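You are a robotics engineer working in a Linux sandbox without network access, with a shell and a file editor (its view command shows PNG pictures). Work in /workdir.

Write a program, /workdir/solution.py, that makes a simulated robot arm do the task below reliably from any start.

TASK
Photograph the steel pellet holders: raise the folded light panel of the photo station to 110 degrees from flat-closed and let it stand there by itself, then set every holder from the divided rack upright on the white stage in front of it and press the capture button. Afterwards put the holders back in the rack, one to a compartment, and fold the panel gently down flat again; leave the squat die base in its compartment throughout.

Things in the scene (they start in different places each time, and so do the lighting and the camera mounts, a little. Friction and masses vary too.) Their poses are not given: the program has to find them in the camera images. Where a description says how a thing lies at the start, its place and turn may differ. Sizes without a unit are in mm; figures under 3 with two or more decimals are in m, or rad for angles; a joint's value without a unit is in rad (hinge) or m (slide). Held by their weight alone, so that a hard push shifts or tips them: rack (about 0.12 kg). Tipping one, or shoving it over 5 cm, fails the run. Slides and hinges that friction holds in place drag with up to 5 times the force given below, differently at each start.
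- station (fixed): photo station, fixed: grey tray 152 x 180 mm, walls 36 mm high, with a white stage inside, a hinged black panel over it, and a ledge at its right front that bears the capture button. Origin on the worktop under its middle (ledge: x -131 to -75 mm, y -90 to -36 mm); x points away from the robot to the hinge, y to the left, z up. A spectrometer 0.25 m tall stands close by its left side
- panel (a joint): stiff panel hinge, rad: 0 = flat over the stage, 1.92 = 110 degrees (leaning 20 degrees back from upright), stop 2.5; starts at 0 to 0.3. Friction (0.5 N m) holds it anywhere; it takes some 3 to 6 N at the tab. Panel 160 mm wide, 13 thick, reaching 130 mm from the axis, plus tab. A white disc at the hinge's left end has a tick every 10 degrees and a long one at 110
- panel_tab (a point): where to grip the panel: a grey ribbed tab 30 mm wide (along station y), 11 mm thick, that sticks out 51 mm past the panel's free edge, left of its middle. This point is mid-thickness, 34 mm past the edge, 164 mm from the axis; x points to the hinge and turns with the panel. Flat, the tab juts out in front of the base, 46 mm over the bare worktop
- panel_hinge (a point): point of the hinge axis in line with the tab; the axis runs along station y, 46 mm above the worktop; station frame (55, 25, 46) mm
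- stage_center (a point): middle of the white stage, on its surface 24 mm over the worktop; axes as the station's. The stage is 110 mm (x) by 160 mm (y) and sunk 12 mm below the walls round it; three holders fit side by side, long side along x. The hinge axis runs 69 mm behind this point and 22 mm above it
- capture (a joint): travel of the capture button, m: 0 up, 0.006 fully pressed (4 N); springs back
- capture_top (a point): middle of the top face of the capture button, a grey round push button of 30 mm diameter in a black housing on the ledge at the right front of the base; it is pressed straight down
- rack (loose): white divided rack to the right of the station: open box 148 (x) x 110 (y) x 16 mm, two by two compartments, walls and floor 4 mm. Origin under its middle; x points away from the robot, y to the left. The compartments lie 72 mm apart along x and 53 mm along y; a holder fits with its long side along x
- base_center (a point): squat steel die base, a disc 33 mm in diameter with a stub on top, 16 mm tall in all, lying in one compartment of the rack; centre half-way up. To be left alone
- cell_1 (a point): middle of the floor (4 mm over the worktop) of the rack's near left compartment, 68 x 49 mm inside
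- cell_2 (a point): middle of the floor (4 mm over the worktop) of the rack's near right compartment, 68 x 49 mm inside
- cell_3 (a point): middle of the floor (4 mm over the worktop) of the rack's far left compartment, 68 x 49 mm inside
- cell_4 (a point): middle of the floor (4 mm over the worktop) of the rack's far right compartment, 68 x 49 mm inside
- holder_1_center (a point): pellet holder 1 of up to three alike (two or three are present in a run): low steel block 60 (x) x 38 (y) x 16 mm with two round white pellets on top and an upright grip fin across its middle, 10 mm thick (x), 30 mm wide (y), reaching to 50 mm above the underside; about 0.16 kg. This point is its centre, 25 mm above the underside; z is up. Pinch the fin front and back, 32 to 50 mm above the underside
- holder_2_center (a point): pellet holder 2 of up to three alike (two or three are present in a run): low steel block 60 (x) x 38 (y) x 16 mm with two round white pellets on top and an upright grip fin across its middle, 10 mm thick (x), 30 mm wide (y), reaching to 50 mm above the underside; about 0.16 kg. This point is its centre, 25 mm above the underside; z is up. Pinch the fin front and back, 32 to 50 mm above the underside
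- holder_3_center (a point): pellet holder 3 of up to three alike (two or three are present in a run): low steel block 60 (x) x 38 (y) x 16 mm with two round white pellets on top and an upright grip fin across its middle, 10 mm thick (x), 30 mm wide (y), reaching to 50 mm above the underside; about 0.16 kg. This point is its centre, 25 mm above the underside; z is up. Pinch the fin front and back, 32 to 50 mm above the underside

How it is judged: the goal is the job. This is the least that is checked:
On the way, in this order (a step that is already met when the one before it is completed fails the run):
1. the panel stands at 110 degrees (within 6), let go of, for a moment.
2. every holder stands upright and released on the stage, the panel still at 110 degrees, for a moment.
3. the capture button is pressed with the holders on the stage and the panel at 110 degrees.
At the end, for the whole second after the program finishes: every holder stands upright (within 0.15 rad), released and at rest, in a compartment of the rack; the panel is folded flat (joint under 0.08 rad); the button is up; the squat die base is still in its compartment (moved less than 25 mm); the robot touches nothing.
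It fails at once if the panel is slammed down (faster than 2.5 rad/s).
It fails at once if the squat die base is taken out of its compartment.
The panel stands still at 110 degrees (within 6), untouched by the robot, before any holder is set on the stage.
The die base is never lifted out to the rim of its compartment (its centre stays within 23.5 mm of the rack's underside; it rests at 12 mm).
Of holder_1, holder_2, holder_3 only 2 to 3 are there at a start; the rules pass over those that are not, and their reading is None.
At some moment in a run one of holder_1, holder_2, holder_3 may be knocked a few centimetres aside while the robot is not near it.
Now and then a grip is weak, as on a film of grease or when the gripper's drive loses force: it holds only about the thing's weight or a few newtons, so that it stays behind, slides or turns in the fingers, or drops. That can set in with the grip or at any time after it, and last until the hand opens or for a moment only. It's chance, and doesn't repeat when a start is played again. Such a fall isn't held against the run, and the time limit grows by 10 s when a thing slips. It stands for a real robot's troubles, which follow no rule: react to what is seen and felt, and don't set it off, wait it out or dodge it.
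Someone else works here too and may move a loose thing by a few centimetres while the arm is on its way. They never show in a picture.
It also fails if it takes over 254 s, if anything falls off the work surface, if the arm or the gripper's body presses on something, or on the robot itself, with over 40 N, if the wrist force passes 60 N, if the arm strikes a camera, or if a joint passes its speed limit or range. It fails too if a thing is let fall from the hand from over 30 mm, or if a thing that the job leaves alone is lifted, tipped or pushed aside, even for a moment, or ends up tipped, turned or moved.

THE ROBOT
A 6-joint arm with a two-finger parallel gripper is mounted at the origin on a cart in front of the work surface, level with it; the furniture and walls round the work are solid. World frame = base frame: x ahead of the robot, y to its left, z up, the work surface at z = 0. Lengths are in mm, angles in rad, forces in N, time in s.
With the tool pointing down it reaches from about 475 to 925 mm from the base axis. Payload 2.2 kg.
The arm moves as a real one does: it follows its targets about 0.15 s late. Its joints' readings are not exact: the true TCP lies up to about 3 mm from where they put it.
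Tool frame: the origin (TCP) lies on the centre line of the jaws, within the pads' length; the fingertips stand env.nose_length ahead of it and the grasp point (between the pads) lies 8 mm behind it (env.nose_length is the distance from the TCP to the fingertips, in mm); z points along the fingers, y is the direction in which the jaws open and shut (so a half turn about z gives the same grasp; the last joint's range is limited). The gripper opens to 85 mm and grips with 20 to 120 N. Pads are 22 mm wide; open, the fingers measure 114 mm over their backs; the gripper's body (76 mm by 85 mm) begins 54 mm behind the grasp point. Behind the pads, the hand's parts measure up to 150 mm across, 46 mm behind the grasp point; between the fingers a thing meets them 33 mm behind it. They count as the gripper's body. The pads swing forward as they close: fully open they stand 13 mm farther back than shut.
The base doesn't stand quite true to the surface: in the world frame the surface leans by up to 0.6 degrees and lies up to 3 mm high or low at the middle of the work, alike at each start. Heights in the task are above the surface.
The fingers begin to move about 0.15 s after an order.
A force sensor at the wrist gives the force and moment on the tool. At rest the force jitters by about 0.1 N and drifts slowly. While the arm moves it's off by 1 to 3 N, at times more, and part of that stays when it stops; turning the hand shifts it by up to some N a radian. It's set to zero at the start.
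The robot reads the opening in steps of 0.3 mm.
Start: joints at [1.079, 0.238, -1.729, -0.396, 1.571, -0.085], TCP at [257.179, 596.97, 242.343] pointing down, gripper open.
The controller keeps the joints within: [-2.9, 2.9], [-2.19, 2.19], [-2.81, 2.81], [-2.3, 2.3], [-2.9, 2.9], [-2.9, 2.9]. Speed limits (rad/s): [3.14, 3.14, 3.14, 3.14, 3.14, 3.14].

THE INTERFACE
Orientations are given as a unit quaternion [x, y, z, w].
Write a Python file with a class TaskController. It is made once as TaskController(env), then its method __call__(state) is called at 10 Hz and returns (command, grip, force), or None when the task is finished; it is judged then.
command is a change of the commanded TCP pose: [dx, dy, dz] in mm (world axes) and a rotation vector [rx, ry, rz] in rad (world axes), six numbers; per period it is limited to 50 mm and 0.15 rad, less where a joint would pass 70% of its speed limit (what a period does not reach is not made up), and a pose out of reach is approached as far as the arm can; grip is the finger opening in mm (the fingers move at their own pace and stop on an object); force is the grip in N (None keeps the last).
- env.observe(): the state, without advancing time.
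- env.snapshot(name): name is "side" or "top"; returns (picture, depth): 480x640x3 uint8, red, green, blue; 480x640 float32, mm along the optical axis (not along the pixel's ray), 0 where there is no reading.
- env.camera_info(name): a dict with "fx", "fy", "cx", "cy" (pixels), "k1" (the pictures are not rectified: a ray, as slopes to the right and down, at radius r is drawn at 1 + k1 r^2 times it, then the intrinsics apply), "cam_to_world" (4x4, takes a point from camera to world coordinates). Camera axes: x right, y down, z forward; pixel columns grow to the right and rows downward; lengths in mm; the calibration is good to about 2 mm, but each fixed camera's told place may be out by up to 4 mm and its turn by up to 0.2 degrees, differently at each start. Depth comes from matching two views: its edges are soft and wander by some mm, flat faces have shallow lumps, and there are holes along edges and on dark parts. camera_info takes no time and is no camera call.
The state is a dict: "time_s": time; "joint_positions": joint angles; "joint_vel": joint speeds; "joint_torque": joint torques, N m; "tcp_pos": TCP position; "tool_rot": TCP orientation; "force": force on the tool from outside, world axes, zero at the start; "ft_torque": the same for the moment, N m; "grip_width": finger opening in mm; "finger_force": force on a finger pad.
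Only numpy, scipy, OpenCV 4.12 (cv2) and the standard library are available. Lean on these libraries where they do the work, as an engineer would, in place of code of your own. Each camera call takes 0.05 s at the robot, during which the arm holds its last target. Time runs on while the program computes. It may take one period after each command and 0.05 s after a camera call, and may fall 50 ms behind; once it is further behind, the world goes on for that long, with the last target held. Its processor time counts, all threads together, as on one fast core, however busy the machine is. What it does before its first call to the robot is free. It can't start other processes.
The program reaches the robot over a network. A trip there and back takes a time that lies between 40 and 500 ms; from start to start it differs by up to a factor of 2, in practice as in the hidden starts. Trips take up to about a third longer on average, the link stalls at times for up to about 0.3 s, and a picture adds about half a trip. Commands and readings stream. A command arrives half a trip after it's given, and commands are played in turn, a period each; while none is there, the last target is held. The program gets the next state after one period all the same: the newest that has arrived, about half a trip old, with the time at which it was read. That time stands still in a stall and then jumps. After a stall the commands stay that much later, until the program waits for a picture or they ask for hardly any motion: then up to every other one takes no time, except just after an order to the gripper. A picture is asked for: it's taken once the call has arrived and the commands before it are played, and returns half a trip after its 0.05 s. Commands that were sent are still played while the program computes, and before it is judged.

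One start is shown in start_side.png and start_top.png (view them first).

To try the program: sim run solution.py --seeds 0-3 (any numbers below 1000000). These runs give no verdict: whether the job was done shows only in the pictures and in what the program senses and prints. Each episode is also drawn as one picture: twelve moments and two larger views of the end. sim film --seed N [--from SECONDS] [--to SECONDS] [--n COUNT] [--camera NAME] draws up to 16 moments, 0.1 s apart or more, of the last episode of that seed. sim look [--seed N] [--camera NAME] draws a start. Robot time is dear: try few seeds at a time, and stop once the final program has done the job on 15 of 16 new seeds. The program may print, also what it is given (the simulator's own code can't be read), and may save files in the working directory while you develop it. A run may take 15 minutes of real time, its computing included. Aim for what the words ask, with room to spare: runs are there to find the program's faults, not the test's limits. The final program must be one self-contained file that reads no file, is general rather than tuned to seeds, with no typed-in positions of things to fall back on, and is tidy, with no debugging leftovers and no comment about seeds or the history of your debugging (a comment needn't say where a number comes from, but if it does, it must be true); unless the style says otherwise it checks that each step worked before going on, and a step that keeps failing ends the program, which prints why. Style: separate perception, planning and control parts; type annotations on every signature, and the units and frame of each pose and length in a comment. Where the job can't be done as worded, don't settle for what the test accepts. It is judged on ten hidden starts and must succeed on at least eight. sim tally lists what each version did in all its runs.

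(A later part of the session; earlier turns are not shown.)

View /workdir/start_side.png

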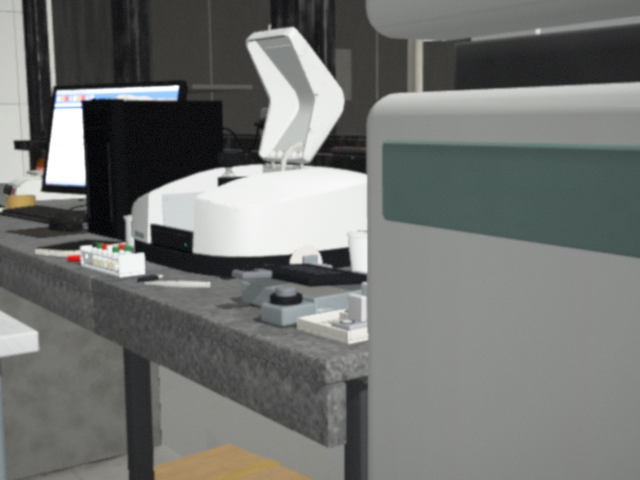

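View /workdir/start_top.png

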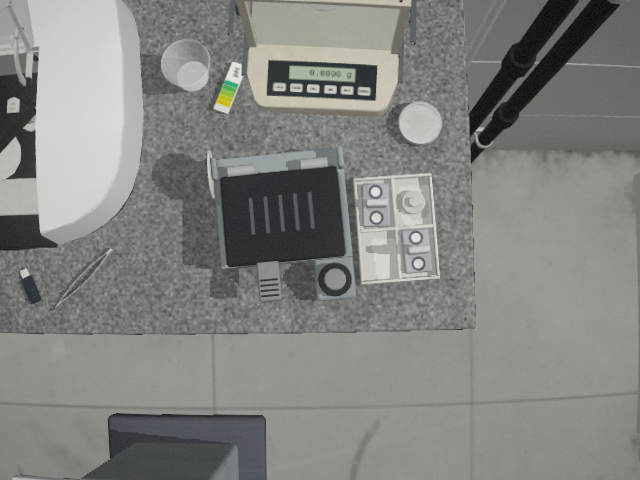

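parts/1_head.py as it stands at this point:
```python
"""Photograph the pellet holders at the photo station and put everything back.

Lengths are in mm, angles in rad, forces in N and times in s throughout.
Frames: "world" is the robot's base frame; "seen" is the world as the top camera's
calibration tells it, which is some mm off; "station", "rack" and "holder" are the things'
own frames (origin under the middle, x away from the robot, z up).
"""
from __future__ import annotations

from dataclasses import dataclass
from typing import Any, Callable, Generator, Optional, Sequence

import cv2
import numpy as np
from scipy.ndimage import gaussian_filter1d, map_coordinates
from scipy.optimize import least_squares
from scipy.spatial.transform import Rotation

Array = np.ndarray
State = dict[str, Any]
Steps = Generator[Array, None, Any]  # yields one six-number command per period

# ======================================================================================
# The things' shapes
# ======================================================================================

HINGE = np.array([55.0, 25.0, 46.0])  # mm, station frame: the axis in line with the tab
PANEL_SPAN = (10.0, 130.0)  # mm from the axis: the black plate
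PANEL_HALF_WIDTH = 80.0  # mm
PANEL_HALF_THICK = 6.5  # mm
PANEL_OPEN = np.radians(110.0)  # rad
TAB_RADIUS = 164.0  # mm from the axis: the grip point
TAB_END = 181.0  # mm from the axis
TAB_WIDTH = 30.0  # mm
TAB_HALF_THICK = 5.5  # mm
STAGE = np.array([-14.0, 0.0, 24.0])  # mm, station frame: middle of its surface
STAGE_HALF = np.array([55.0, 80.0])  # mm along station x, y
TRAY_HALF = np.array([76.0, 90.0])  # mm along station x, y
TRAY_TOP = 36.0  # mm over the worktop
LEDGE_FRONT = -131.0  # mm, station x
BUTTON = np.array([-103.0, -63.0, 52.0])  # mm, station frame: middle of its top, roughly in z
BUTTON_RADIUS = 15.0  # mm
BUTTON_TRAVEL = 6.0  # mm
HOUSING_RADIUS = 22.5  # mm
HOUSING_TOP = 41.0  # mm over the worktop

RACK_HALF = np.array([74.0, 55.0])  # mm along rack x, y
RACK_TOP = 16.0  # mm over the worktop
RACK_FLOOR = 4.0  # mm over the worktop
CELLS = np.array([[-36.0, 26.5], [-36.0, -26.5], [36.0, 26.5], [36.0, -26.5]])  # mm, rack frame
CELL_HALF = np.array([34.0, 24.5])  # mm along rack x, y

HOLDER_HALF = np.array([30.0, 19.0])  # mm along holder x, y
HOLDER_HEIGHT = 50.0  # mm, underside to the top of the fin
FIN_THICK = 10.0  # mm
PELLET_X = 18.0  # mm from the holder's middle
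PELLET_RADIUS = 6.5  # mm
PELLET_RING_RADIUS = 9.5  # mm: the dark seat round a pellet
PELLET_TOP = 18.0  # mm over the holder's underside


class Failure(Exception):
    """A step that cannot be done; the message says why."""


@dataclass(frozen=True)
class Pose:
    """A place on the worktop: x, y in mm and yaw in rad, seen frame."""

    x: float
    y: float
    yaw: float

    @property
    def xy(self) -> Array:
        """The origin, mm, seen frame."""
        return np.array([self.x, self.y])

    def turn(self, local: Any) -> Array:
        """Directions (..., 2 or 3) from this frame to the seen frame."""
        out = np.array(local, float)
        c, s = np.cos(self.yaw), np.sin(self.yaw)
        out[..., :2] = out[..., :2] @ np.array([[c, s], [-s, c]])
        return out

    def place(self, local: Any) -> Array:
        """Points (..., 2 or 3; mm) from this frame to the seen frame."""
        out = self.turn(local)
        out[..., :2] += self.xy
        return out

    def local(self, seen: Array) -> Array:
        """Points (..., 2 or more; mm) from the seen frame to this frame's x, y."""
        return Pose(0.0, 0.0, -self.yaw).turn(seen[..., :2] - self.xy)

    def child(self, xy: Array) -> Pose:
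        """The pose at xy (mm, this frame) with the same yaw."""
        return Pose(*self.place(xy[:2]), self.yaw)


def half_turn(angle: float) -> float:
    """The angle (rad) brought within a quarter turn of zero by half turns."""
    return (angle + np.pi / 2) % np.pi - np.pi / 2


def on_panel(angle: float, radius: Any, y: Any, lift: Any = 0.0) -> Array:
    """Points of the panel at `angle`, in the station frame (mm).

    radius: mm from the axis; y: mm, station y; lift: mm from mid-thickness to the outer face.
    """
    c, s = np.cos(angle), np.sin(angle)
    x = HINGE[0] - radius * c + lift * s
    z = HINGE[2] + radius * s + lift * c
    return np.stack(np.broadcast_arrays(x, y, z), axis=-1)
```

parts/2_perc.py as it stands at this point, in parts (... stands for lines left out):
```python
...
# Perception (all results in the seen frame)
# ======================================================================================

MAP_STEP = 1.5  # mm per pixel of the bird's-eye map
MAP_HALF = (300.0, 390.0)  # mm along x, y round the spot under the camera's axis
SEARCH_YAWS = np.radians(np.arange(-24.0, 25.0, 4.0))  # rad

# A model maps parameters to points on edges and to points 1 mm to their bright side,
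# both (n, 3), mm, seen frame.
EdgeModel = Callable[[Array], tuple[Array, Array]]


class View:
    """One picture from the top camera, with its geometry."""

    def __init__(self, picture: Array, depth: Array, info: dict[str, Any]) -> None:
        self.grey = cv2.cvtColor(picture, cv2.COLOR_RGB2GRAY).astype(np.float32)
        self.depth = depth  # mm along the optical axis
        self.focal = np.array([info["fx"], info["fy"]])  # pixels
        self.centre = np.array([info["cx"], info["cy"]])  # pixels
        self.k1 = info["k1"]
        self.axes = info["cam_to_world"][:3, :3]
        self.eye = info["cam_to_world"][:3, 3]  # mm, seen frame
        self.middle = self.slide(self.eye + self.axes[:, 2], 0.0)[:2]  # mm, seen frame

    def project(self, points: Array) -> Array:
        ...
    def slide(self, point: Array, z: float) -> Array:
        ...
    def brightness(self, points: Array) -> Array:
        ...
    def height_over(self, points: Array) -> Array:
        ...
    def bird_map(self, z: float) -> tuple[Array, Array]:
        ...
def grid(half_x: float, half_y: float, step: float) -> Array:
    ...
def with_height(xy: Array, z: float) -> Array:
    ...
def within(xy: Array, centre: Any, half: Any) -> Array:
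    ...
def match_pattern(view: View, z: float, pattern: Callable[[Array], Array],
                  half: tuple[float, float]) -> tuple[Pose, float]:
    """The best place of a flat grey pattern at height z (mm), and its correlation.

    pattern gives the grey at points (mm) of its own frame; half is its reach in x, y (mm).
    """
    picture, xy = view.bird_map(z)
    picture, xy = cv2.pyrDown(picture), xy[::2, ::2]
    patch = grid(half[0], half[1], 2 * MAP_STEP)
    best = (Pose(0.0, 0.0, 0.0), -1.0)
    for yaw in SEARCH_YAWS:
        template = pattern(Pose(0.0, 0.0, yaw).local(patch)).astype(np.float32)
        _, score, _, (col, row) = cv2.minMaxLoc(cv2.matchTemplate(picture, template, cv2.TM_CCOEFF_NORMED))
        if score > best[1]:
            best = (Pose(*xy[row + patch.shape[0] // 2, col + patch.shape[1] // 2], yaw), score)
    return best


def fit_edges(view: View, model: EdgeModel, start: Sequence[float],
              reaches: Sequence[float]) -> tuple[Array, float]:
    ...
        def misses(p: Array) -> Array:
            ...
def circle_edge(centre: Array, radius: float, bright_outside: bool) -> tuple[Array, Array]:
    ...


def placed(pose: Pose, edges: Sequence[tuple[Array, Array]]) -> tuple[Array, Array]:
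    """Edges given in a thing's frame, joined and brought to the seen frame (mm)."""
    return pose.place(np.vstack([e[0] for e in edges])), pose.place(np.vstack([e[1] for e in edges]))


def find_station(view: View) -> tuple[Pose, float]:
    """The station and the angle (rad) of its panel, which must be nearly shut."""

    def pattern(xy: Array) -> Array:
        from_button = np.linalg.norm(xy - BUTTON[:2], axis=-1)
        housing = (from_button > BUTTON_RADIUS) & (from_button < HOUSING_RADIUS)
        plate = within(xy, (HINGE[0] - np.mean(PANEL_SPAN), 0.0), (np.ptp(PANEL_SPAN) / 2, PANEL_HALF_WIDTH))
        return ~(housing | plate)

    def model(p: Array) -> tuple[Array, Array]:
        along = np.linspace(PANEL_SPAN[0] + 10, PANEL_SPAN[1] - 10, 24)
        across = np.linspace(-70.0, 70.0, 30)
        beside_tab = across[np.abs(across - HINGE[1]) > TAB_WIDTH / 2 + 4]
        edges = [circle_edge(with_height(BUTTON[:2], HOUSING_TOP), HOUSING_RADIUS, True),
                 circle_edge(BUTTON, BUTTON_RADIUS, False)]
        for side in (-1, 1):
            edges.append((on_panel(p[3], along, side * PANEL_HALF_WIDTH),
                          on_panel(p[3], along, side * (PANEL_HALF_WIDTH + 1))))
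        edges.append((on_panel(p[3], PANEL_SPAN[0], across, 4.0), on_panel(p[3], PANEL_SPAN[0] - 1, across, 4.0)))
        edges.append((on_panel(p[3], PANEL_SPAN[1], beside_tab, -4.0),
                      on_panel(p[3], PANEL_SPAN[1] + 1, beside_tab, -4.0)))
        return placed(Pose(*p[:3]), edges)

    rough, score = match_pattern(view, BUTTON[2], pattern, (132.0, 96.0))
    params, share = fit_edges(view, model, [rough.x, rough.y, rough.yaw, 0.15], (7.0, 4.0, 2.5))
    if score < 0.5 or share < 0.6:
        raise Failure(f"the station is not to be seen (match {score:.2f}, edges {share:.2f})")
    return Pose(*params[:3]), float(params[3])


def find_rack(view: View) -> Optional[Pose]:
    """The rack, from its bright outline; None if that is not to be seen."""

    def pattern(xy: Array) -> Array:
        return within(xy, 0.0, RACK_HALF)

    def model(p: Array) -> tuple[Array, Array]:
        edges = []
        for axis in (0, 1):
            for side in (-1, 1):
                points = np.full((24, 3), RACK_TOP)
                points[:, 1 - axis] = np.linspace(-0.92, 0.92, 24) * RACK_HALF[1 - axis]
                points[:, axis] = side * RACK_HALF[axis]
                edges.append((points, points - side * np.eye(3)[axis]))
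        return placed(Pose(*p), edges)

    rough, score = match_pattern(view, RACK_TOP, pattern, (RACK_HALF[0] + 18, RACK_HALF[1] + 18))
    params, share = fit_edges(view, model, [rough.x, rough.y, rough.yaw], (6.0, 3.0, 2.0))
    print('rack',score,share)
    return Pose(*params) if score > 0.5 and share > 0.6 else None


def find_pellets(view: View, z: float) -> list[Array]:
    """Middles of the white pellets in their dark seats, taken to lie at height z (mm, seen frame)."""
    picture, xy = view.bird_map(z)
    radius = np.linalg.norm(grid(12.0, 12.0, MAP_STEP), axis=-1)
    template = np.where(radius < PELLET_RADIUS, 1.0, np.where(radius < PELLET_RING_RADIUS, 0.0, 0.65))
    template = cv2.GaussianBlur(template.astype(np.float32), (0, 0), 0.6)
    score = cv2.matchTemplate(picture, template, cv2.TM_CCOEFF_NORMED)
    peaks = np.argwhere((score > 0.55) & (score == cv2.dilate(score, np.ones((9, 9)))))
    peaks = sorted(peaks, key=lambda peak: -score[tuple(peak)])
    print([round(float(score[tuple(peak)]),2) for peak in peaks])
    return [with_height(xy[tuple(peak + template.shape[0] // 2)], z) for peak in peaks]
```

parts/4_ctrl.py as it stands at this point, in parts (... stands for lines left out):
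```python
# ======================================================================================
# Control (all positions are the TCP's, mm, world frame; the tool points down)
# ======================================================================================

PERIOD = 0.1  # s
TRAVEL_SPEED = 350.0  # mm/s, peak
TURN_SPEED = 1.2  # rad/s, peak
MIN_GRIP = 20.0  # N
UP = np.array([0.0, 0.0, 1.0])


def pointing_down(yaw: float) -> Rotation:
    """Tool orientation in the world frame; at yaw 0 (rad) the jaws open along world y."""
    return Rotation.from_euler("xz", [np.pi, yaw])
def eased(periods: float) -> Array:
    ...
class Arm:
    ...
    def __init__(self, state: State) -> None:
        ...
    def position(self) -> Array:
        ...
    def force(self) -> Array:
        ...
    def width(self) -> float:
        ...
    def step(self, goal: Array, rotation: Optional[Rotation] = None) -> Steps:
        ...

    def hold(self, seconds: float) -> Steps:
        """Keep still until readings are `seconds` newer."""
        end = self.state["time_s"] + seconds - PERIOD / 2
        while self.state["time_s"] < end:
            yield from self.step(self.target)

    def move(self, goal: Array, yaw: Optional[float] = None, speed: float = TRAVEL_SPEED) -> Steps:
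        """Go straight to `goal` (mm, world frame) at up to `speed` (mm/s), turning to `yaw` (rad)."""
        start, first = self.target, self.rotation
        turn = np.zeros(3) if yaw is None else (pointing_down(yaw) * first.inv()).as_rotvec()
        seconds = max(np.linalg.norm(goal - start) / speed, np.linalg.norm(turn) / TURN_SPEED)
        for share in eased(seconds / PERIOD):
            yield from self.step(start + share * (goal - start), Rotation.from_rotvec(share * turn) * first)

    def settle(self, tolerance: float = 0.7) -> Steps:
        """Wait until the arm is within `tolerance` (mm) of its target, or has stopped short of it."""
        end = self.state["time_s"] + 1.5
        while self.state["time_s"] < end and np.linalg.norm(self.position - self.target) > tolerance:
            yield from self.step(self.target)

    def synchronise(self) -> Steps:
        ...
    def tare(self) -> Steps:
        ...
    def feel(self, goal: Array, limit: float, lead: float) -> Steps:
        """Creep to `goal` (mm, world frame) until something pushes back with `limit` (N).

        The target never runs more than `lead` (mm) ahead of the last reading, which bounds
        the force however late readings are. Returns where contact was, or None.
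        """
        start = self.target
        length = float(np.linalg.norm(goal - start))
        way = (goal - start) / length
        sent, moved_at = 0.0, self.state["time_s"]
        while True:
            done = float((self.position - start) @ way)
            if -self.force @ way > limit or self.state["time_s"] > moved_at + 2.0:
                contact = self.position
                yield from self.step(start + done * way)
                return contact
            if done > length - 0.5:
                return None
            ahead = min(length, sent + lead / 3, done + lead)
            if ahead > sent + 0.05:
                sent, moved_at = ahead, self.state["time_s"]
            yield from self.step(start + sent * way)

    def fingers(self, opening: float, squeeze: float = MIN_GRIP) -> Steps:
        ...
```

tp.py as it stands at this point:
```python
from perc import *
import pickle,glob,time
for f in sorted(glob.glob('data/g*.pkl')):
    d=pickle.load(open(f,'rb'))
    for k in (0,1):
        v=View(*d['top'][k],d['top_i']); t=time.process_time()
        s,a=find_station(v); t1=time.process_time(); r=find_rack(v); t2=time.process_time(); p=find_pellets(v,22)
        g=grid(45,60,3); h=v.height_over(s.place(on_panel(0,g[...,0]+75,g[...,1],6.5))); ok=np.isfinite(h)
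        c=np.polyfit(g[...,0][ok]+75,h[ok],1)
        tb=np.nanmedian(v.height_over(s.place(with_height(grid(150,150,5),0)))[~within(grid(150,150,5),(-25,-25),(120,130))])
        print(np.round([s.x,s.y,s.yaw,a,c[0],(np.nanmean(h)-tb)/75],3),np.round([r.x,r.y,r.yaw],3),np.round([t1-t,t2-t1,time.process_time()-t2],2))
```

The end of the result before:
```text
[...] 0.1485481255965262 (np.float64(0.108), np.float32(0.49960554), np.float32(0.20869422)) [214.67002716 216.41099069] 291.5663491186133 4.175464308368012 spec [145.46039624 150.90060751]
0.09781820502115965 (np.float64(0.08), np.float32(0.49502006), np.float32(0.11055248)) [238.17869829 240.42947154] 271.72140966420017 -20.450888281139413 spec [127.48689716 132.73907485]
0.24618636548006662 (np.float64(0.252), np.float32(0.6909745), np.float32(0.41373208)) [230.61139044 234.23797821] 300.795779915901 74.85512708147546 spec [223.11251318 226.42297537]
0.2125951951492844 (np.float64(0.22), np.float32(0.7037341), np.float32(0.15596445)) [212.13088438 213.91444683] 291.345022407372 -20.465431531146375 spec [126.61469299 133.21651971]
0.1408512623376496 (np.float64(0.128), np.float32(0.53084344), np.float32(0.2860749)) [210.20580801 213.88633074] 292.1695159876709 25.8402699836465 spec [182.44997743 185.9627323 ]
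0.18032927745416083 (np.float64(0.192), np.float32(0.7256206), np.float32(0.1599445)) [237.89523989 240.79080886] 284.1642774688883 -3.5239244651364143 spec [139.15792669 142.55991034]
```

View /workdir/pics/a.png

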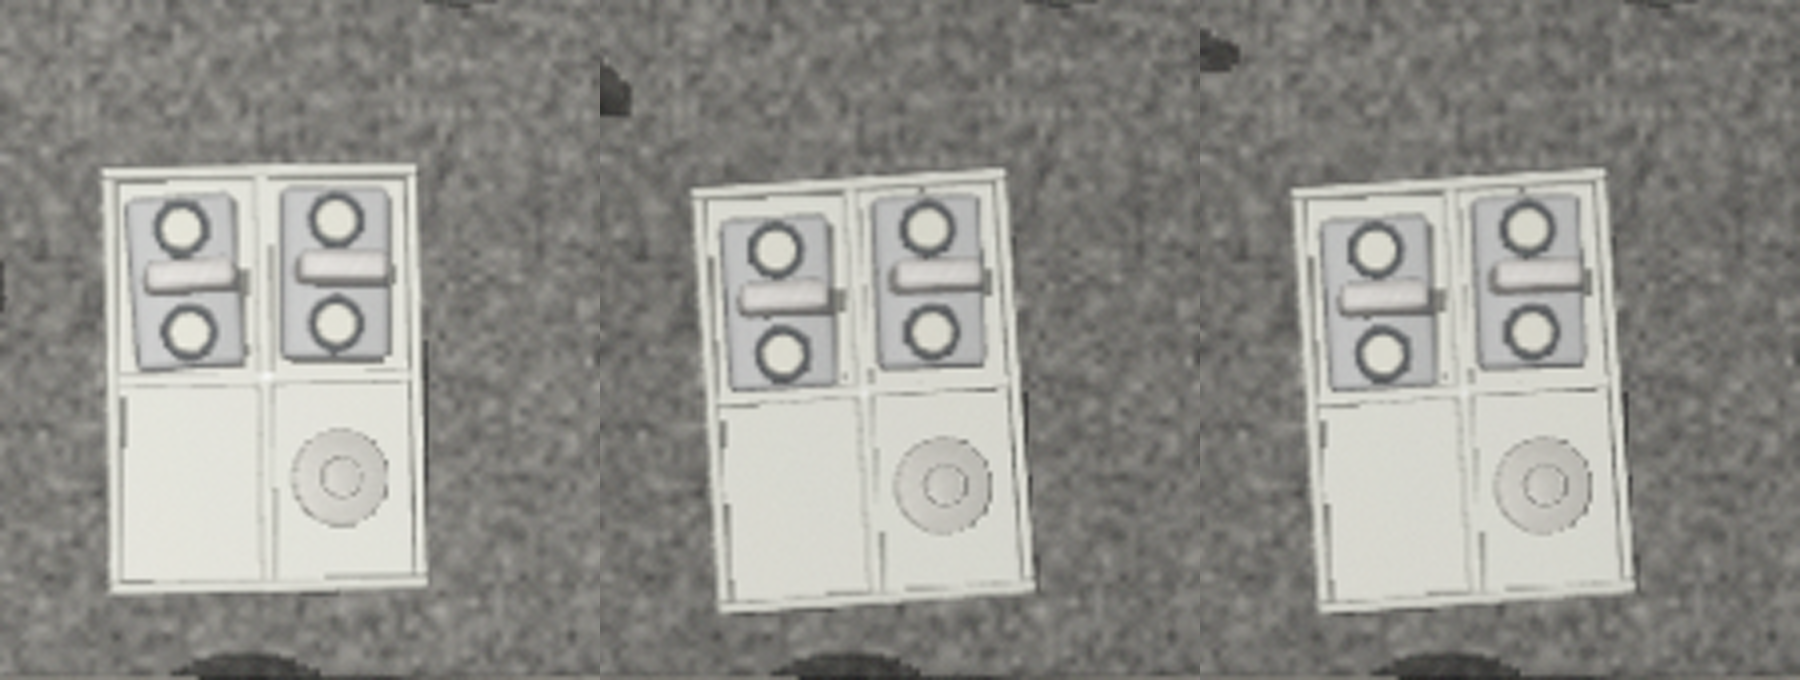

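```bash
cd /workdir; python3 - <<'E'
import re
h=open('parts/1_head.py').read()
h=h.replace("BUTTON = np.array([-103.0, -63.0, 52.0])  # mm, station frame: middle of its top, roughly in z","BUTTON = np.array([-103.0, -63.0, 53.0])  # mm, station frame: middle of its top")
h=h.replace("LEDGE_FRONT =","POST = np.array([58.0, -86.0, 66.0])  # mm, station frame: top of the hinge's right post\nPOST_HALF = np.array([18.0, 5.0])  # mm along station x, y\nLEDGE_FRONT =")
open('parts/1_head.py','w').write(h)
p=open('parts/2_perc.py').read()
p=p.replace("    print('rack',score,share)\n","").replace("    print([round(float(score[tuple(peak)]),2) for peak in peaks])\n","")
p=re.sub(r"    def height_over.*?\n\n(?=    def bird)","",p,flags=re.S)
p=p.replace("picture: Array, depth: Array, info","picture: Array, info").replace("        self.depth = depth  # mm along the optical axis\n","")
p=p.replace('''-> tuple[Pose, float]:
    """The station and the angle (rad) of its panel, which must be nearly shut."""''','''-> Pose:
    """The station, from its button and its panel, which must be nearly shut."""''').replace("return Pose(*params[:3]), float(params[3])","return Pose(*params[:3])")
p=p.replace("def find_rack(",'''def find_panel(view: View, station: Pose) -> Optional[float]:
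    """The panel's angle (rad), from where its black free edge begins; None if not to be seen."""
    angles = np.arange(0.0, 2.55, 0.004)
    across = np.arange(-70.0, 71.0, 4.0)
    across = across[np.abs(across - HINGE[1]) > TAB_WIDTH / 2 + 5]
    edge = station.place(on_panel(angles[:, None], PANEL_SPAN[1], across, -PANEL_HALF_THICK))
    before, behind = (view.brightness(edge + station.turn([dx, 0.0, 0.0])) for dx in (-2.0, 2.0))
    contrast = np.mean((before - behind) / (before + behind + 1.0), axis=1)
    return float(angles[np.argmax(contrast)]) if contrast.max() > 0.2 else None


def find_rack(''')
p+='''

def fit_holder(view: View, rough: Pose, floor: float) -> Pose:
    """A holder standing at height `floor` (mm), fitted to the outlines of its pellets."""

    def model(p: Array) -> tuple[Array, Array]:
        centres = [np.array([x, 0.0, floor + PELLET_TOP]) for x in (-PELLET_X, PELLET_X)]
        return placed(Pose(*p), [circle_edge(centre, PELLET_RADIUS, False) for centre in centres])

    return Pose(*fit_edges(view, model, [rough.x, rough.y, rough.yaw], (3.0, 2.0))[0])


def fits_in(holder: Pose, space: Pose, half: Array) -> bool:
    """Whether the holder's block lies in a space reaching `half` (mm) along its own x, y."""
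    corners = holder.place(HOLDER_HALF * np.array([[1, 1], [1, -1], [-1, 1], [-1, -1]]))
    return bool(np.all(within(space.local(corners), 0.0, half + FIT_SLACK)))


@dataclass(frozen=True)
class Holder:
    """A holder as seen."""

    pose: Pose
    floor: float  # mm over the worktop: what it is taken to stand on
    staged: bool  # wholly on the stage
    cell: Optional[int]  # the compartment it is wholly in


@dataclass(frozen=True)
class Scene:
    """What one picture shows."""

    station: Pose
    panel: float  # rad
    rack: Pose
    holders: list[Holder]


def pair_pellets(pellets: list[Array]) -> list[tuple[Array, Array]]:
    """Group pellets (mm, seen frame) in as many pairs a holder's spacing apart as can be."""
    if len(pellets) < 2:
        return []
    first, rest = pellets[0], pellets[1:]
    options = [pair_pellets(rest)]
    for i, other in enumerate(rest):
        if abs(np.linalg.norm(first - other) - 2 * PELLET_X) < 4.5:
            options.append([(first, other)] + pair_pellets(rest[:i] + rest[i + 1:]))
    return min(options, key=lambda pairs: (
        -len(pairs), sum(abs(np.linalg.norm(a - b) - 2 * PELLET_X) for a, b in pairs)))


def find_holders(view: View, station: Pose, rack: Pose) -> list[Holder]:
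    """The holders that show both pellets, in or near the station and the rack."""
    stage = station.child(STAGE)
    near = [pellet for pellet in find_pellets(view, TRAY_TOP)
            if within(stage.local(pellet), 0.0, TRAY_HALF + 60) or within(rack.local(pellet), 0.0, RACK_HALF + 60)]
    holders = []
    for a, b in pair_pellets(near[:10]):
        middle = (a + b) / 2
        if within(station.local(middle), 0.0, TRAY_HALF):
            floor = STAGE[2]
        else:
            floor = RACK_FLOOR if within(rack.local(middle), 0.0, RACK_HALF) else 0.0
        yaw = half_turn(np.arctan2(b[1] - a[1], b[0] - a[0]))
        pose = fit_holder(view, Pose(*view.slide(middle, floor + PELLET_TOP)[:2], yaw), floor)
        cell = next((i for i, xy in enumerate(CELLS) if fits_in(pose, rack.child(xy), CELL_HALF)), None)
        holders.append(Holder(pose, floor, fits_in(pose, stage, STAGE_HALF), cell))
    return holders


def survey(view: View, station: Pose) -> Optional[Scene]:
    """Everything that can move; None if the panel or the rack is not to be seen."""
    panel, rack = find_panel(view, station), find_rack(view)
    if panel is None or rack is None:
        return None
    return Scene(station, panel, rack, find_holders(view, station, rack))


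'''
p=p.replace("\n\n# A model maps","\nFIT_SLACK = 2.0  # mm by which a holder may seem to overlap a wall that it touches\n\n# A model maps")
open('parts/2_perc.py','w').write(p)
E
cat > parts/3_plan.py <<'E'
# ======================================================================================
# Planning (geometry only; seen or station frame as noted)
# ======================================================================================

PAD_HALF = 11.0  # mm, half the width of a finger
GRASP_BACK = 8.0  # mm from the TCP back to the grasp point
TAB_GRIP_DEPTH = 4.0  # mm by which the tab is taken deeper than the grasp point
LIFT_TO = 1.3  # rad: how far the panel is raised by its tab before the fingers push it
PUSH_FROM = 1.0  # rad: from here on the panel can be pushed up from the front
PUSH_RADIUS = 160.0  # mm from the axis: where the fingertips bear on the tab
FIN_GRIP = 27.0  # mm from a holder's underside to the fingertips that hold it
CARRY_CLEARANCE = 22.0  # mm under a carried holder; it cannot slide farther and still be held
SLOT_X = -25.0  # mm, station x: a little forward on the stage, away from the panel
SLOT_PITCH = {2: 76.0, 3: 52.0}  # mm between places on the stage, by number of holders
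SLOT_GAP = 5.0  # mm kept free round a place
LOOKOUT = np.array([-205.0, -125.0])  # mm, station frame: the hand hides nothing from here


@dataclass(frozen=True)
class Transfer:
    """One holder's way to a place on the stage (cell None) or to a compartment."""

    holder: Holder
    goal: Pose
    cell: Optional[int]

    @property
    def floor(self) -> float:
        """Height of the goal over the worktop, mm."""
        return STAGE[2] if self.cell is None else RACK_FLOOR


def tab_grip_tips(angle: float, nose: float) -> Array:
    """The fingertips' place (mm, station frame) with the tab's sides between the pads."""
    return on_panel(angle, TAB_RADIUS, HINGE[1]) - [0.0, 0.0, nose + GRASP_BACK + TAB_GRIP_DEPTH]


def tab_push_tips(angle: float, side: int) -> Array:
    """The shut fingertips' place (mm, station frame) when their edge bears on the tab.

    side is -1 on the tab's underside, to raise the panel, and +1 on its top, to fold it.
    """
    face = on_panel(angle, np.array([PUSH_RADIUS, TAB_END]), HINGE[1], side * TAB_HALF_THICK)
    return np.array([side * (np.max(side * face[:, 0]) + PAD_HALF), HINGE[1], face[0, 2]])


def overlap(a: Pose, half_a: Array, b: Pose, half_b: Array) -> bool:
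    """Whether two rectangles (seen frame; half sizes in mm) overlap."""
    boxes = [((float(p.x), float(p.y)), tuple(2.0 * half), float(np.degrees(p.yaw)))
             for p, half in ((a, half_a), (b, half_b))]
    return cv2.rotatedRectangleIntersection(*boxes)[0] != cv2.INTERSECT_NONE


def to_stage(scene: Scene, holder: Holder) -> Optional[Transfer]:
    """The holder's way to the leftmost place on the stage that no other one blocks."""
    count = len(scene.holders)
    for i in range(count):
        slot = scene.station.child(np.array([SLOT_X, ((count - 1) / 2 - i) * SLOT_PITCH[count]]))
        if not any(overlap(slot, HOLDER_HALF + SLOT_GAP, other.pose, HOLDER_HALF)
                   for other in scene.holders if other is not holder):
            return Transfer(holder, slot, None)
    return None


def make_way(scene: Scene, holder: Holder) -> Transfer:
    """Take the holder to the stage or, if others block it, first put one of those straight."""
    direct = to_stage(scene, holder)
    if direct is not None:
        return direct
    tidying = [way for other in scene.holders if other.staged and other is not holder
               and (way := to_stage(scene, other)) is not None]
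    if not tidying:
        raise Failure("there is no room on the stage")
    return max(tidying, key=lambda way: np.linalg.norm(way.goal.xy - way.holder.pose.xy))


def leftmost_first(scene: Scene) -> list[Holder]:
    """The holders in falling order of station y."""
    return sorted(scene.holders, key=lambda holder: -scene.station.local(holder.pose.xy)[1])


def next_to_stage(scene: Scene, doubtful: Optional[Holder]) -> Optional[Transfer]:
    """The next move towards all holders on the stage; None when they are."""
    waiting = [holder for holder in leftmost_first(scene) if not holder.staged]
    holder = doubtful or next(iter(waiting), None)
    return None if holder is None else make_way(scene, holder)


def next_to_rack(scene: Scene, doubtful: Optional[Holder], homes: Sequence[int]) -> Optional[Transfer]:
    """The next move towards all holders in the compartments `homes`; None when they are.

    A holder that may lie askew is first stood on the stage, to be gripped squarely from there.
    """
    astray = doubtful or next((h for h in scene.holders if not h.staged and h.cell not in homes), None)
    if astray is not None:
        return make_way(scene, astray)
    staged = [holder for holder in leftmost_first(scene) if holder.staged]
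    if not staged:
        return None
    cell = min(set(homes) - {holder.cell for holder in scene.holders}, key=lambda i: CELLS[i, 1])
    return Transfer(staged[-1], scene.rack.child(CELLS[cell]), cell)


def carry_route(scene: Scene, way: Transfer) -> tuple[list[Array], float]:
    """Corners (x, y; mm, seen frame) of the way to the goal, and the underside's height on it (mm)."""
    station = scene.station
    corners = [way.holder.pose.xy, way.goal.xy]
    x, y = min(station.local(np.array(corners)), key=lambda xy: xy[1])
    if x > 0.0 and y < -TRAY_HALF[1]:  # keep the hand in front of the raised panel
        corners.insert(1, station.place([0.0, y]))
    obstacles = [(station, TRAY_HALF, TRAY_TOP), (station.child(POST), POST_HALF, POST[2]),
                 (station.child(BUTTON), np.full(2, HOUSING_RADIUS), BUTTON[2])]
    obstacles += [(other.pose, FIN_HALF, other.floor + HOLDER_HEIGHT)
                  for other in scene.holders if other is not way.holder]
    swept = [Pose(*xy, yaw) for a, b in zip(corners, corners[1:]) for xy in np.linspace(a, b, 16)
             for yaw in (way.holder.pose.yaw, way.goal.yaw)]
    tops = [top for pose, half, top in obstacles if any(overlap(s, HOLDER_HALF + 4.0, pose, half) for s in swept)]
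    return corners[1:], max(tops, default=TRAY_TOP) + CARRY_CLEARANCE


E
sed -i 's/^FIN_THICK = 10.0  # mm/FIN_HALF = np.array([5.0, 15.0])  # mm along holder x, y/' parts/1_head.py
python3 - <<'E'
p=open('/workdir/parts/4_ctrl.py').read()
p=p.replace('''    def settle(self, tolerance: float = 0.7)''','''    def swing(self, goal: Array, yaw: float) -> Steps:
        """Go round the base to `goal` (mm, world frame), turning to `yaw` (rad)."""
        start, end = (np.array([np.hypot(*p[:2]), np.arctan2(p[1], p[0]), p[2]]) for p in (self.target, goal))
        first = self.rotation
        turn = (pointing_down(yaw) * first.inv()).as_rotvec()
        for share in eased(max(abs(end[1] - start[1]), np.linalg.norm(turn)) / SWING_SPEED / PERIOD):
            radius, bearing, z = start + share * (end - start)
            yield from self.step(np.array([radius * np.cos(bearing), radius * np.sin(bearing), z]),
                                 Rotation.from_rotvec(share * turn) * first)

    def settle(self, tolerance: float = 0.8)''')
p=p.replace("MIN_GRIP =","SWING_SPEED = 0.9  # rad/s round the base, peak\nMIN_GRIP =")
p=p.replace('''speed: float = TRAVEL_SPEED) -> Steps:
        """Go straight to `goal` (mm, world frame) at up to `speed` (mm/s), turning to `yaw` (rad)."""''','''speed: float = TRAVEL_SPEED,
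             unless: Optional[Callable[[], bool]] = None) -> Steps:
        """Go straight to `goal` (mm, world frame) at up to `speed` (mm/s), turning to `yaw` (rad).

        Breaks off as soon as `unless` holds.
        """''')
p=p.replace('''        for share in eased(seconds / PERIOD):
''','''        for share in eased(seconds / PERIOD):
            if unless is not None and unless():
                return
''')
p=p.replace('''    def settle(self, tolerance: float = 0.8) -> Steps:
        """Wait until the arm is within `tolerance` (mm) of its target, or has stopped short of it."""
        end = self.state["time_s"] + 1.5
''','''    def settle(self, tolerance: float = 0.8) -> Steps:
        """Wait until the arm is within `tolerance` (mm) of its target, or has stopped short of it."""
        end = self.state["time_s"] + 1.2
''')
p=p.replace("yield from self.step(start + done * way)","yield from self.step(start + (done - RELIEF) * way)").replace("MIN_GRIP = 20","RELIEF = 0.6  # mm by which the target backs off after a contact\nMIN_GRIP = 20")
open('/workdir/parts/4_ctrl.py','w').write(p)
E
cat > parts/5_task.py <<'E'
# ======================================================================================
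# The job
# ======================================================================================

TRANSIT_HEIGHT = 330.0  # mm: TCP well over the spectrometer
TRANSIT_RADIUS = 540.0  # mm from the base axis
OVER_THINGS = 105.0  # mm: fingertips over the button and all fins
OVER_PANEL = HINGE[2] + TAB_END + 18.0  # mm: fingertips over the tab at any angle
CAMERA_ERROR = 15.0  # mm: most by which seen and true places may differ, with a margin
TOUCH = 3.0  # N that count as a contact
BUMP = 5.0  # N that count as a contact at a brisk pace
PANEL_SPEED = 0.36  # rad/s, peak
PANEL_TOLERANCE = np.radians(2.5)  # rad
PANEL_FLAT = 0.025  # rad
PANEL_FORCE_LIMIT = 42.0  # N
TAB_OPENING = 58.0  # mm
TAB_SQUEEZE = 55.0  # N
FIN_OPENING = 34.0  # mm
FIN_SQUEEZE = 60.0  # N
CARRY_SPEED = 220.0  # mm/s, peak
SEATED = 4.5  # mm: a holder that touches down earlier than this does not stand as planned
TRIES = 5  # of one step


class Job:
    """The sequence of the task. Each step is a generator of commands and checks its own result."""

    def __init__(self, env: Any, arm: Arm) -> None:
        self.env, self.arm = env, arm
        self.nose = float(env.nose_length)  # mm from the TCP to the fingertips
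        self.offset = np.zeros(3)  # mm: world minus seen, found by touch
        self.mishap: Optional[Array] = None  # mm, seen x, y: where a holder left the hand unplanned
        view = self.view()
        self.station = find_station(view)
        scene = survey(view, self.station)
        if scene is None:
            raise Failure("the panel or the rack is not to be seen")
        self.scene = scene
        self.homes = [holder.cell for holder in scene.holders]  # these are free of the die base
        if len(self.homes) not in SLOT_PITCH or None in self.homes:
            raise Failure(f"expected two or three holders in compartments, saw {self.homes}")

    def run(self) -> Steps:
        """The whole task."""
        yield from self.come_over()
        yield from self.touch_ledge()
        yield from self.touch_tab()
        yield from self.lift_panel(self.scene.panel)
        yield from self.look()
        yield from self.stand_panel()
        yield from self.touch_stage()
        yield from self.stage_holders()
        yield from self.press_button()
        yield from self.rack_holders()
        yield from self.fold_panel()
        yield from self.rack_holders_check()

    # ---- frames and looking ----

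    def tcp(self, tips: Any) -> Array:
        """The TCP (mm, world frame) that puts the fingertips at `tips` (mm, seen frame)."""
        return tips + self.offset + self.nose * UP

    def at_station(self, tips: Any) -> Array:
        """The TCP (mm, world frame) that puts the fingertips at `tips` (mm, station frame)."""
        return self.tcp(self.station.place(tips))

    def tips(self, tcp: Array) -> Array:
        """The fingertips (mm, seen frame) for a TCP (mm, world frame)."""
        return tcp - self.offset - self.nose * UP

    def station_tips(self, tcp: Array) -> Array:
        """The fingertips (mm, station frame) for a TCP (mm, world frame)."""
        tips = self.tips(tcp)
        return np.append(self.station.local(tips), tips[2])

    def rise(self, height: float) -> Steps:
        """Take the fingertips straight up to `height` (mm), unless they are higher."""
        climb = height - self.tips(self.arm.target)[2]
        if climb > 1.0:
            yield from self.arm.move(self.arm.target + climb * UP, speed=250.0)

    def reach(self, goal: Array, height: float, yaw: Optional[float] = None) -> Steps:
        """Go to `goal` (mm, world frame) from above, with the fingertips at `height` (mm) on the way."""
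        yield from self.rise(height)
        over = np.append(goal[:2], max(goal[2], self.tcp(height * UP)[2]))
        yield from self.arm.move(over, yaw)
        if over[2] > goal[2] + 1.0:
            yield from self.arm.settle(6.0)
            yield from self.arm.move(goal, speed=200.0)

    def view(self) -> View:
        """A new picture from the top camera."""
        return View(self.env.snapshot("top")[0], self.env.camera_info("top"))

    def look(self, yaw: Optional[float] = None) -> Steps:
        """Move out of the camera's way, turning to `yaw` (rad), and bring the scene up to date."""
        yield from self.rise(OVER_THINGS)
        height = self.tips(self.arm.target)[2]
        for attempt in range(3):
            yield from self.arm.move(self.at_station(np.append(LOOKOUT - [0.0, 60.0 * attempt], height)), yaw)
            yield from self.arm.settle(10.0)
            scene = survey(self.view(), self.station)
            if scene is not None and len(scene.holders) == len(self.homes):
                self.scene = scene
                return
        raise Failure("the panel, the rack or an upright holder is not to be seen")

    # ---- finding the camera's error by touch ----

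    def come_over(self) -> Steps:
        """From the start round the base, over the instruments, to the front of the ledge."""
        arm = self.arm
        arm.opening = 0.0
        inward = arm.target[:2] * TRANSIT_RADIUS / np.linalg.norm(arm.target[:2])
        yield from arm.move(np.append(inward, TRANSIT_HEIGHT))
        front = self.at_station([LEDGE_FRONT - PAD_HALF - CAMERA_ERROR, BUTTON[1], 15.0])
        yield from arm.swing(np.append(front[:2], TRANSIT_HEIGHT), self.station.yaw)
        yield from arm.move(front)
        yield from arm.synchronise()

    def touch(self, way: Array, expected: Array, what: str) -> Steps:
        """Feel along `way` (unit, world axes) for a contact due at the TCP `expected` (mm, world frame)."""
        yield from self.arm.tare()
        contact = yield from self.arm.feel(expected + CAMERA_ERROR * way, TOUCH, 3.0)
        if contact is None:
            raise Failure(f"{what} is not where it was seen")
        self.offset = self.offset + ((contact - expected) @ way) * way

    def touch_ledge(self) -> Steps:
        """The error along station x, from the ledge's front."""
        way = self.station.turn([1.0, 0.0, 0.0])
        yield from self.touch(way, self.at_station([LEDGE_FRONT - PAD_HALF, BUTTON[1], 15.0]), "the ledge")
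        yield from self.arm.move(self.arm.target - 10.0 * way)

    def touch_tab(self) -> Steps:
        """The error along station y, from the tab's side; ends with the tab between the pads."""
        yield from self.straddle_tab(self.scene.panel)
        way = self.station.turn([0.0, 1.0, 0.0])
        yield from self.touch(way, self.arm.target + (self.arm.width - TAB_WIDTH) / 2 * way, "the tab")
        yield from self.arm.move(self.at_station(tab_grip_tips(self.scene.panel, self.nose)), speed=60.0)

    def touch_stage(self) -> Steps:
        """The error in height, from the empty stage."""
        self.arm.opening = 0.0
        surface = self.at_station([SLOT_X, 0.0, STAGE[2]])
        yield from self.reach(surface + 10.0 * UP, OVER_THINGS, self.station.yaw - np.pi / 2)
        yield from self.touch(-UP, surface, "the stage")

    # ---- the panel ----

    def straddle_tab(self, angle: float) -> Steps:
        """Bring the open fingers down on both sides of the tab of the panel at `angle` (rad)."""
        height = max(OVER_THINGS, on_panel(angle, TAB_END, 0.0)[2] + 25.0)
        yield from self.rise(height)
        self.arm.opening = TAB_OPENING
        yield from self.reach(self.at_station(tab_grip_tips(angle, self.nose)), height, self.station.yaw)

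    def lift_panel(self, angle: float) -> Steps:
        """Grip the straddled tab and raise the panel from `angle` (rad); the tab pivots between the pads.

        The path gives way to forces along the panel and along its axis.
        """
        arm = self.arm
        yield from arm.tare()
        yield from arm.fingers(0.0, TAB_SQUEEZE)
        give = np.zeros(2)  # mm: away from the axis, along the axis
        for share in eased((LIFT_TO - angle) / PANEL_SPEED / PERIOD):
            if arm.width < TAB_WIDTH - 6.0 or np.linalg.norm(arm.force) > PANEL_FORCE_LIMIT:
                print("the grip on the tab is lost or strained; letting go")
                break
            now = angle + share * (LIFT_TO - angle)
            axes = self.station.turn([[-np.cos(now), 0.0, np.sin(now)], [0.0, 1.0, 0.0]])
            load = axes @ arm.force
            give += 0.025 * (load - np.clip(load, -3.0, 3.0))  # mm per N and period
            yield from arm.step(self.at_station(tab_grip_tips(now, self.nose)) + give @ axes)
        yield from arm.hold(0.5)
        yield from arm.step(arm.position)
        yield from arm.fingers(TAB_OPENING)
        yield from self.rise(OVER_PANEL)

    def push_panel(self, start: float, goal: float) -> Steps:
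        """Push the panel from `start` to `goal` (rad) with the shut fingers.

        Returns the angle (rad) that the fingers' place showed in the end.
        """
        arm = self.arm
        side = 1 if goal < start else -1
        angles = np.arange(-0.2, 2.7, 0.002)
        path = np.array([tab_push_tips(angle, side) for angle in angles])

        def felt() -> float:
            normals = np.stack([np.sin(angles), 0 * angles, np.cos(angles)], axis=-1)
            normals[side * np.cos(angles) < 0] = [1.0, 0.0, 0.0]  # the tab's end bears on the finger's flank
            miss = self.station_tips(arm.position) - path
            near = np.linalg.norm(miss, axis=1)
            return float(angles[np.argmin(np.abs(np.sum(miss * normals, axis=1)) + 0.1 * near)])

        def sweep(first: float, last: float) -> Steps:
            for share in eased(abs(last - first) / PANEL_SPEED / PERIOD):
                if np.linalg.norm(arm.force) > PANEL_FORCE_LIMIT:
                    yield from arm.step(arm.position)
                    return
                yield from arm.step(self.at_station(tab_push_tips(first + share * (last - first), side)))
            yield from arm.hold(0.7)

        arm.opening = 0.0
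        aim = start + side * 0.08
        yield from self.reach(self.at_station(tab_push_tips(aim, side)), OVER_PANEL, self.station.yaw)
        yield from arm.tare()
        yield from sweep(aim, goal)
        aim = goal
        for _ in range(3):  # the arm yields under the hinge's drag: make up what it falls short by
            short = goal - felt()
            if side * short > -0.008 or np.linalg.norm(arm.force) > 25.0:
                break
            yield from sweep(aim, aim + short)
            aim += short
        reached = felt()
        yield from arm.move(self.at_station(tab_push_tips(reached + side * 0.06, side)), speed=80.0)
        yield from arm.settle(3.0)
        yield from self.rise(OVER_PANEL if reached > 0.3 else OVER_THINGS)
        return reached

    def stand_panel(self) -> Steps:
        """Bring the panel from where it was last seen to 110 degrees, until it is seen to stand there."""
        for _ in range(TRIES):
            angle = self.scene.panel
            if abs(angle - PANEL_OPEN) < PANEL_TOLERANCE:
                return
            if angle < PUSH_FROM:
                yield from self.straddle_tab(angle)
                yield from self.lift_panel(angle)
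            else:
                yield from self.push_panel(angle, PANEL_OPEN)
            yield from self.look()
        if abs(self.scene.panel - PANEL_OPEN) >= PANEL_TOLERANCE:
            raise Failure(f"the panel stays at {np.degrees(self.scene.panel):.0f} degrees")

    def fold_panel(self) -> Steps:
        """Fold the panel flat; the fingers feel its angle better than the camera sees it there."""
        for _ in range(TRIES):
            reached = yield from self.push_panel(max(self.scene.panel, 0.15), 0.0)
            yield from self.look()
            if reached < PANEL_FLAT and self.scene.panel < 0.2:
                return
        raise Failure("the panel does not fold flat")

    # ---- the holders ----

    def empty_handed(self) -> bool:
        """Whether the fingers have shut on anything but a fin."""
        return abs(self.arm.width - 2 * FIN_HALF[0]) > 3.0

    def pick(self, holder: Holder) -> Steps:
        """Grip the holder's fin. Returns the fingertips' height over its floor (mm), or None."""
        arm = self.arm
        arm.opening = FIN_OPENING
        grip = self.tcp(with_height(holder.pose.xy, holder.floor + FIN_GRIP))
        yield from self.reach(grip + (HOLDER_HEIGHT - FIN_GRIP + 6.0) * UP, OVER_THINGS, holder.pose.yaw - np.pi / 2)
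        yield from arm.tare()
        contact = yield from arm.feel(grip, BUMP, 4.5)
        if contact is not None:
            if contact[2] - grip[2] > 12.0:
                print("the fingers met something over the holder")
                return None
            yield from arm.move(contact + 4.0 * UP)  # it lies on something: grip it higher
        yield from arm.fingers(0.0, FIN_SQUEEZE)
        if self.empty_handed():
            print("the fingers missed the fin")
            return None
        return self.tips(arm.position)[2] - holder.floor

    def carry(self, way: Transfer) -> Steps:
        """Take the gripped holder to over its goal. Returns whether it is still in the hand."""
        arm = self.arm
        corners, height = carry_route(self.scene, way)
        top = self.tcp((height + FIN_GRIP) * UP)[2]
        yield from arm.move(np.append(arm.target[:2], top), speed=120.0, unless=self.empty_handed)
        yield from arm.settle(4.0)
        for corner in corners:
            yield from arm.move(self.tcp(with_height(corner, height + FIN_GRIP)), way.goal.yaw - np.pi / 2,
                                CARRY_SPEED, self.empty_handed)
        yield from arm.settle(2.0)
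        return not self.empty_handed()

    def set_down(self, way: Transfer) -> Steps:
        """Lower the holder until it bears. Returns how much too early (mm) that was."""
        arm = self.arm
        rest = self.tcp(with_height(way.goal.xy, way.floor + FIN_GRIP))
        yield from arm.move(rest + (CARRY_CLEARANCE + 2.0) * UP, speed=120.0)
        yield from arm.tare()
        contact = yield from arm.feel(rest + 4.0 * UP, BUMP, 4.5)
        if contact is None:
            contact = yield from arm.feel(rest - 14.0 * UP, TOUCH + 1.0, 2.5)
        return (arm.position if contact is None else contact)[2] - rest[2]

    def let_go(self) -> Steps:
        """Open the fingers and take them up, clear of the fin."""
        yield from self.arm.fingers(FIN_OPENING)
        yield from self.rise(OVER_THINGS)

    def transfer(self, way: Transfer) -> Steps:
        """Try one transfer, noting a mishap if the holder may not stand flat afterwards."""
        if (yield from self.pick(way.holder)) is None:
            yield from self.let_go()
            return
        self.mishap = None
        while (yield from self.carry(way)):
            early = yield from self.set_down(way)
            if self.empty_handed():
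                break
            retreat = to_stage(self.scene, way.holder) if way.cell is not None and early > SEATED else None
            if retreat is None:
                yield from self.let_go()
                return
            print(f"the holder touched down {early:.0f} mm early; taking it back to the stage")
            way = Transfer(way.holder, retreat.goal, None)
        print("the holder slipped from the fingers")
        self.mishap = self.tips(self.arm.position)[:2]
        yield from self.let_go()

    def doubtful(self) -> Optional[Holder]:
        """The holder of the last mishap, unless it is seen to stand well clear of all walls."""
        if self.mishap is None:
            return None
        holder = min(self.scene.holders, key=lambda h: np.linalg.norm(h.pose.xy - self.mishap))
        return None if fits_in(holder.pose, self.station.child(STAGE), STAGE_HALF - 10.0) else holder

    def shift_holders(self, plan: Callable[[], Optional[Transfer]], purpose: str) -> Steps:
        """Look, plan and transfer until a fresh picture leaves nothing to do."""
        for _ in range(len(self.homes) + TRIES + 1):
            yield from self.look(self.station.yaw - np.pi / 2)
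            way = plan()
            if way is None:
                return
            yield from self.transfer(way)
        raise Failure(f"the holders keep failing to get {purpose}")

    def stage_holders(self) -> Steps:
        """Stand all holders on the stage, with the panel at 110 degrees."""
        yield from self.shift_holders(lambda: next_to_stage(self.scene, self.doubtful()), "on the stage")
        yield from self.stand_panel()

    def rack_holders(self) -> Steps:
        """Put all holders back, in the compartments that had one."""
        yield from self.shift_holders(lambda: next_to_rack(self.scene, self.doubtful(), self.homes), "in the rack")

    def rack_holders_check(self) -> Steps:
        yield from self.arm.hold(0.2)
        print('final', [h.cell for h in self.scene.holders], self.homes)

    # ---- the button ----

    def press_button(self) -> Steps:
        """Press the button to its stop, which is felt at the end of its travel."""
        arm = self.arm
        arm.opening = 0.0
        top = self.at_station(BUTTON)
        for _ in range(TRIES):
            yield from self.reach(top + 5.0 * UP, OVER_THINGS, self.station.yaw - np.pi / 2)
            yield from arm.tare()
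            stop = yield from arm.feel(top - (BUTTON_TRAVEL + 5.0) * UP, 8.0, 2.5)
            yield from arm.hold(0.3)
            if stop is not None and abs(top[2] - stop[2] - BUTTON_TRAVEL) < 2.0:
                return
        raise Failure("the button does not go down to its stop")


class TaskController:
    """Runs the job, one command per call."""

    def __init__(self, env: Any) -> None:
        cv2.setNumThreads(1)
        self.env = env
        self.arm: Optional[Arm] = None
        self.steps: Optional[Steps] = None

    def __call__(self, state: State) -> Optional[tuple[Array, float, float]]:
        """The next command (mm and rad, world axes), finger opening (mm) and grip (N); None at the end."""
        try:
            if self.arm is None:
                self.arm = Arm(state)
                self.steps = Job(self.env, self.arm).run()
            self.arm.state = state
            return next(self.steps), self.arm.opening, self.arm.squeeze
        except StopIteration:
            print("done")
        except Failure as failure:
            print(f"stopped: {failure}")
        return None
E
cat > parts/dev.py <<'E'

import pickle, time as _t
_LOG=[]; _PICS=[]; _TAG=['']
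def _f(x):
    if isinstance(x,Pose): return f'({x.x:.1f},{x.y:.1f},{x.yaw:.3f})'
    if isinstance(x,(float,np.floating)): return f'{x:.3f}'
    if isinstance(x,np.ndarray): return str(x.round(1))
    if isinstance(x,Transfer): return f'{_f(x.holder.pose)}->{_f(x.goal)} c{x.cell}'
    if isinstance(x,Holder): return _f(x.pose)
    return '' if callable(x) or x is None else str(x)
_TXT=[]
def _wrap(n):
    o=getattr(Job,n)
    def w(s,*a):
        _TAG.append(n); t=s.arm.state['time_s']; i=len(_LOG)
        r=yield from o(s,*a)
        _TAG.pop(); x=''
        if n=='look': c=s.scene; x=f'panel {np.degrees(c.panel):.1f} rack {_f(c.rack)} '+' '.join(('S'+_f(c.station.local(h.pose.xy)) +f'{h.pose.yaw-c.station.yaw:.2f}' if h.staged else f'c{h.cell}'+_f(c.rack.local(h.pose.xy)-(CELLS[h.cell] if h.cell is not None else 0))+f'{h.pose.yaw-c.rack.yaw:.2f}') for h in c.holders); a=()
        if n=='touch': x=_f(s.offset); a=a[2:]
        F=max([np.linalg.norm(l[2]) for l in _LOG[i:]],default=0)
        _TXT.append(f"{t:.1f}-{s.arm.state['time_s']:.1f} {n} {' '.join(map(_f,a))} = {_f(r)} {x} F{F:.0f}")
        return r
    setattr(Job,n,w)
for _n in 'look touch lift_panel push_panel pick carry set_down press_button'.split(): _wrap(_n)
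_TC=TaskController
class _Env:
    def __init__(s,e): s.e=e; s.nose_length=e.nose_length; s.camera_info=e.camera_info
    def snapshot(s,n):
        p=s.e.snapshot(n); _PICS.append((s.e.observe()['time_s'],n,p[0],p[1].astype(np.float16))); return p
class TaskController(_TC):
    def __init__(s,env): super().__init__(_Env(env))
    def __call__(s,st):
        r=None
        try:
            r=super().__call__(st)
            if s.arm: _LOG.append((st,s.arm.target.copy(),s.arm.force,_TAG[-1],s.arm.opening))
        finally:
            if r is None or st['time_s']>252:
                I=s.env.camera_info('top'); name=f"r{I['cam_to_world'][0,3]:.2f}"
                pickle.dump((_LOG,_PICS,I),open(f'/workdir/data/{name}.pkl','wb')); open(f'/workdir/data/{name}.txt','w').write('\n'.join(_TXT)+'\n'); print(name)
        return r
E
cat > mk.sh <<'E'
cat parts/[1-5]_*.py > solution.py; cat solution.py parts/dev.py > dev.py
E
sh mk.sh; cat > tp.py <<'E'
from solution import *
import pickle,glob,time
cv2.setNumThreads(1)
for f in sorted(glob.glob('data/g*.pkl')):
    d=pickle.load(open(f,'rb')); v=View(d['top'][0][0],d['top_i']); s=find_station(v); t=time.process_time(); c=survey(v,s)
    print(round(time.process_time()-t,2),[(h.cell,(c.rack.local(h.pose.xy)-CELLS[h.cell]).round(1)) for h in c.holders], carry_route(c,next_to_stage(c,None)))
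E
python3 tp.py && sim run dev.py --seeds 1 && cat data/r406.99.txt
```

```text
1.65 [(2, array([-2.1,  0.8])), (3, array([0. , 1.4]))] ([array([ 523.72961537, -173.06522576])], 58.0)
0.52 [(0, array([2.8, 1. ])), (3, array([-2.9,  0.4])), (2, array([0.6, 1.3]))] ([array([ 515.09804663, -344.34929107]), array([ 500.46774348, -136.14054585])], 76.0)
0.61 [(3, array([-1.,  1.])), (2, array([0.9, 2. ])), (1, array([-2.8,  0.7]))] ([array([ 514.54392711, -439.21590492]), array([ 498.48861026, -234.68781201])], 58.0)
0.12 [(3, array([-0.1,  0.4])), (2, array([0.9, 1.4]))] ([array([ 529.67361138, -152.30797828])], 58.0)
0.13 [(3, array([-0.2,  1. ])), (1, array([-0.8, -0.7]))] ([array([ 510.07535149, -212.19232716])], np.float64(75.0))
0.15 [(2, array([-0.1, -0.1])), (3, array([ 1.7, -0.5]))] ([array([ 511.3181376 , -356.92283908]), array([ 505.95610608, -152.01182774])], 58.0)
seed 1: ran (62.05 s, 1.45 s of it while the program computed)
  peaks (forces smoothed over 0.04 s; joint_speed as a share of its limit): {'wrist_N': 24.95, 'joint_speed': 0.38}; upsets: ['holder_2 knocked at 33.1 s']
  printed:
    stopped: the panel stays at 107 degrees
    r406.99
seed 1 drawn, picture: /workdir/pics/film_9_1.png
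1 run
6.8-9.3 touch the ledge =  [ 1.8 -0.1  0. ] F9
11.5-13.8 touch the tab =  [ 1.6 -5.4  0. ] F11
14.2-22.1 lift_panel 0.080 =   F24
22.1-23.4 look  =  panel 73.1 rack (513.0,-376.4,0.076) c0[2.7 0.9]0.05 c3[-3.   0.4]-0.02 c2[0.6 1.3]-0.05 F2
23.4-31.0 push_panel 1.276 1.920 = 1.920  F9
31.0-32.6 look  =  panel 106.6 rack (513.0,-376.4,0.076) c0[2.7 0.9]0.05 c3[-3.   0.4]-0.02 c2[0.6 1.3]-0.05 F3
32.6-38.0 push_panel 1.860 1.920 = 1.920  F5
38.0-39.5 look  =  panel 106.6 rack (512.2,-375.1,0.100) c0[3.1 0.7]0.04 c2[-4.2  5.6]0.00 c3[-3.  -0.5]-0.04 F2
39.5-45.0 push_panel 1.860 1.920 = 1.920  F5
45.0-46.6 look  =  panel 106.6 rack (512.2,-375.1,0.101) c0[3.1 0.7]0.04 c3[-3.1 -0.5]-0.04 c2[-4.2  5.6]0.00 F3
46.6-51.9 push_panel 1.860 1.920 = 1.920  F5
51.9-53.4 look  =  panel 106.6 rack (512.2,-375.1,0.100) c0[3.1 0.7]0.04 c3[-3.1 -0.5]-0.04 c2[-4.2  5.6]-0.00 F3
53.4-58.8 push_panel 1.860 1.920 = 1.920  F5
58.8-60.3 look  =  panel 106.6 rack (512.2,-375.1,0.100) c0[3.1 0.7]0.04 c3[-3.  -0.5]-0.04 c2[-4.2  5.6]0.00 F3
```

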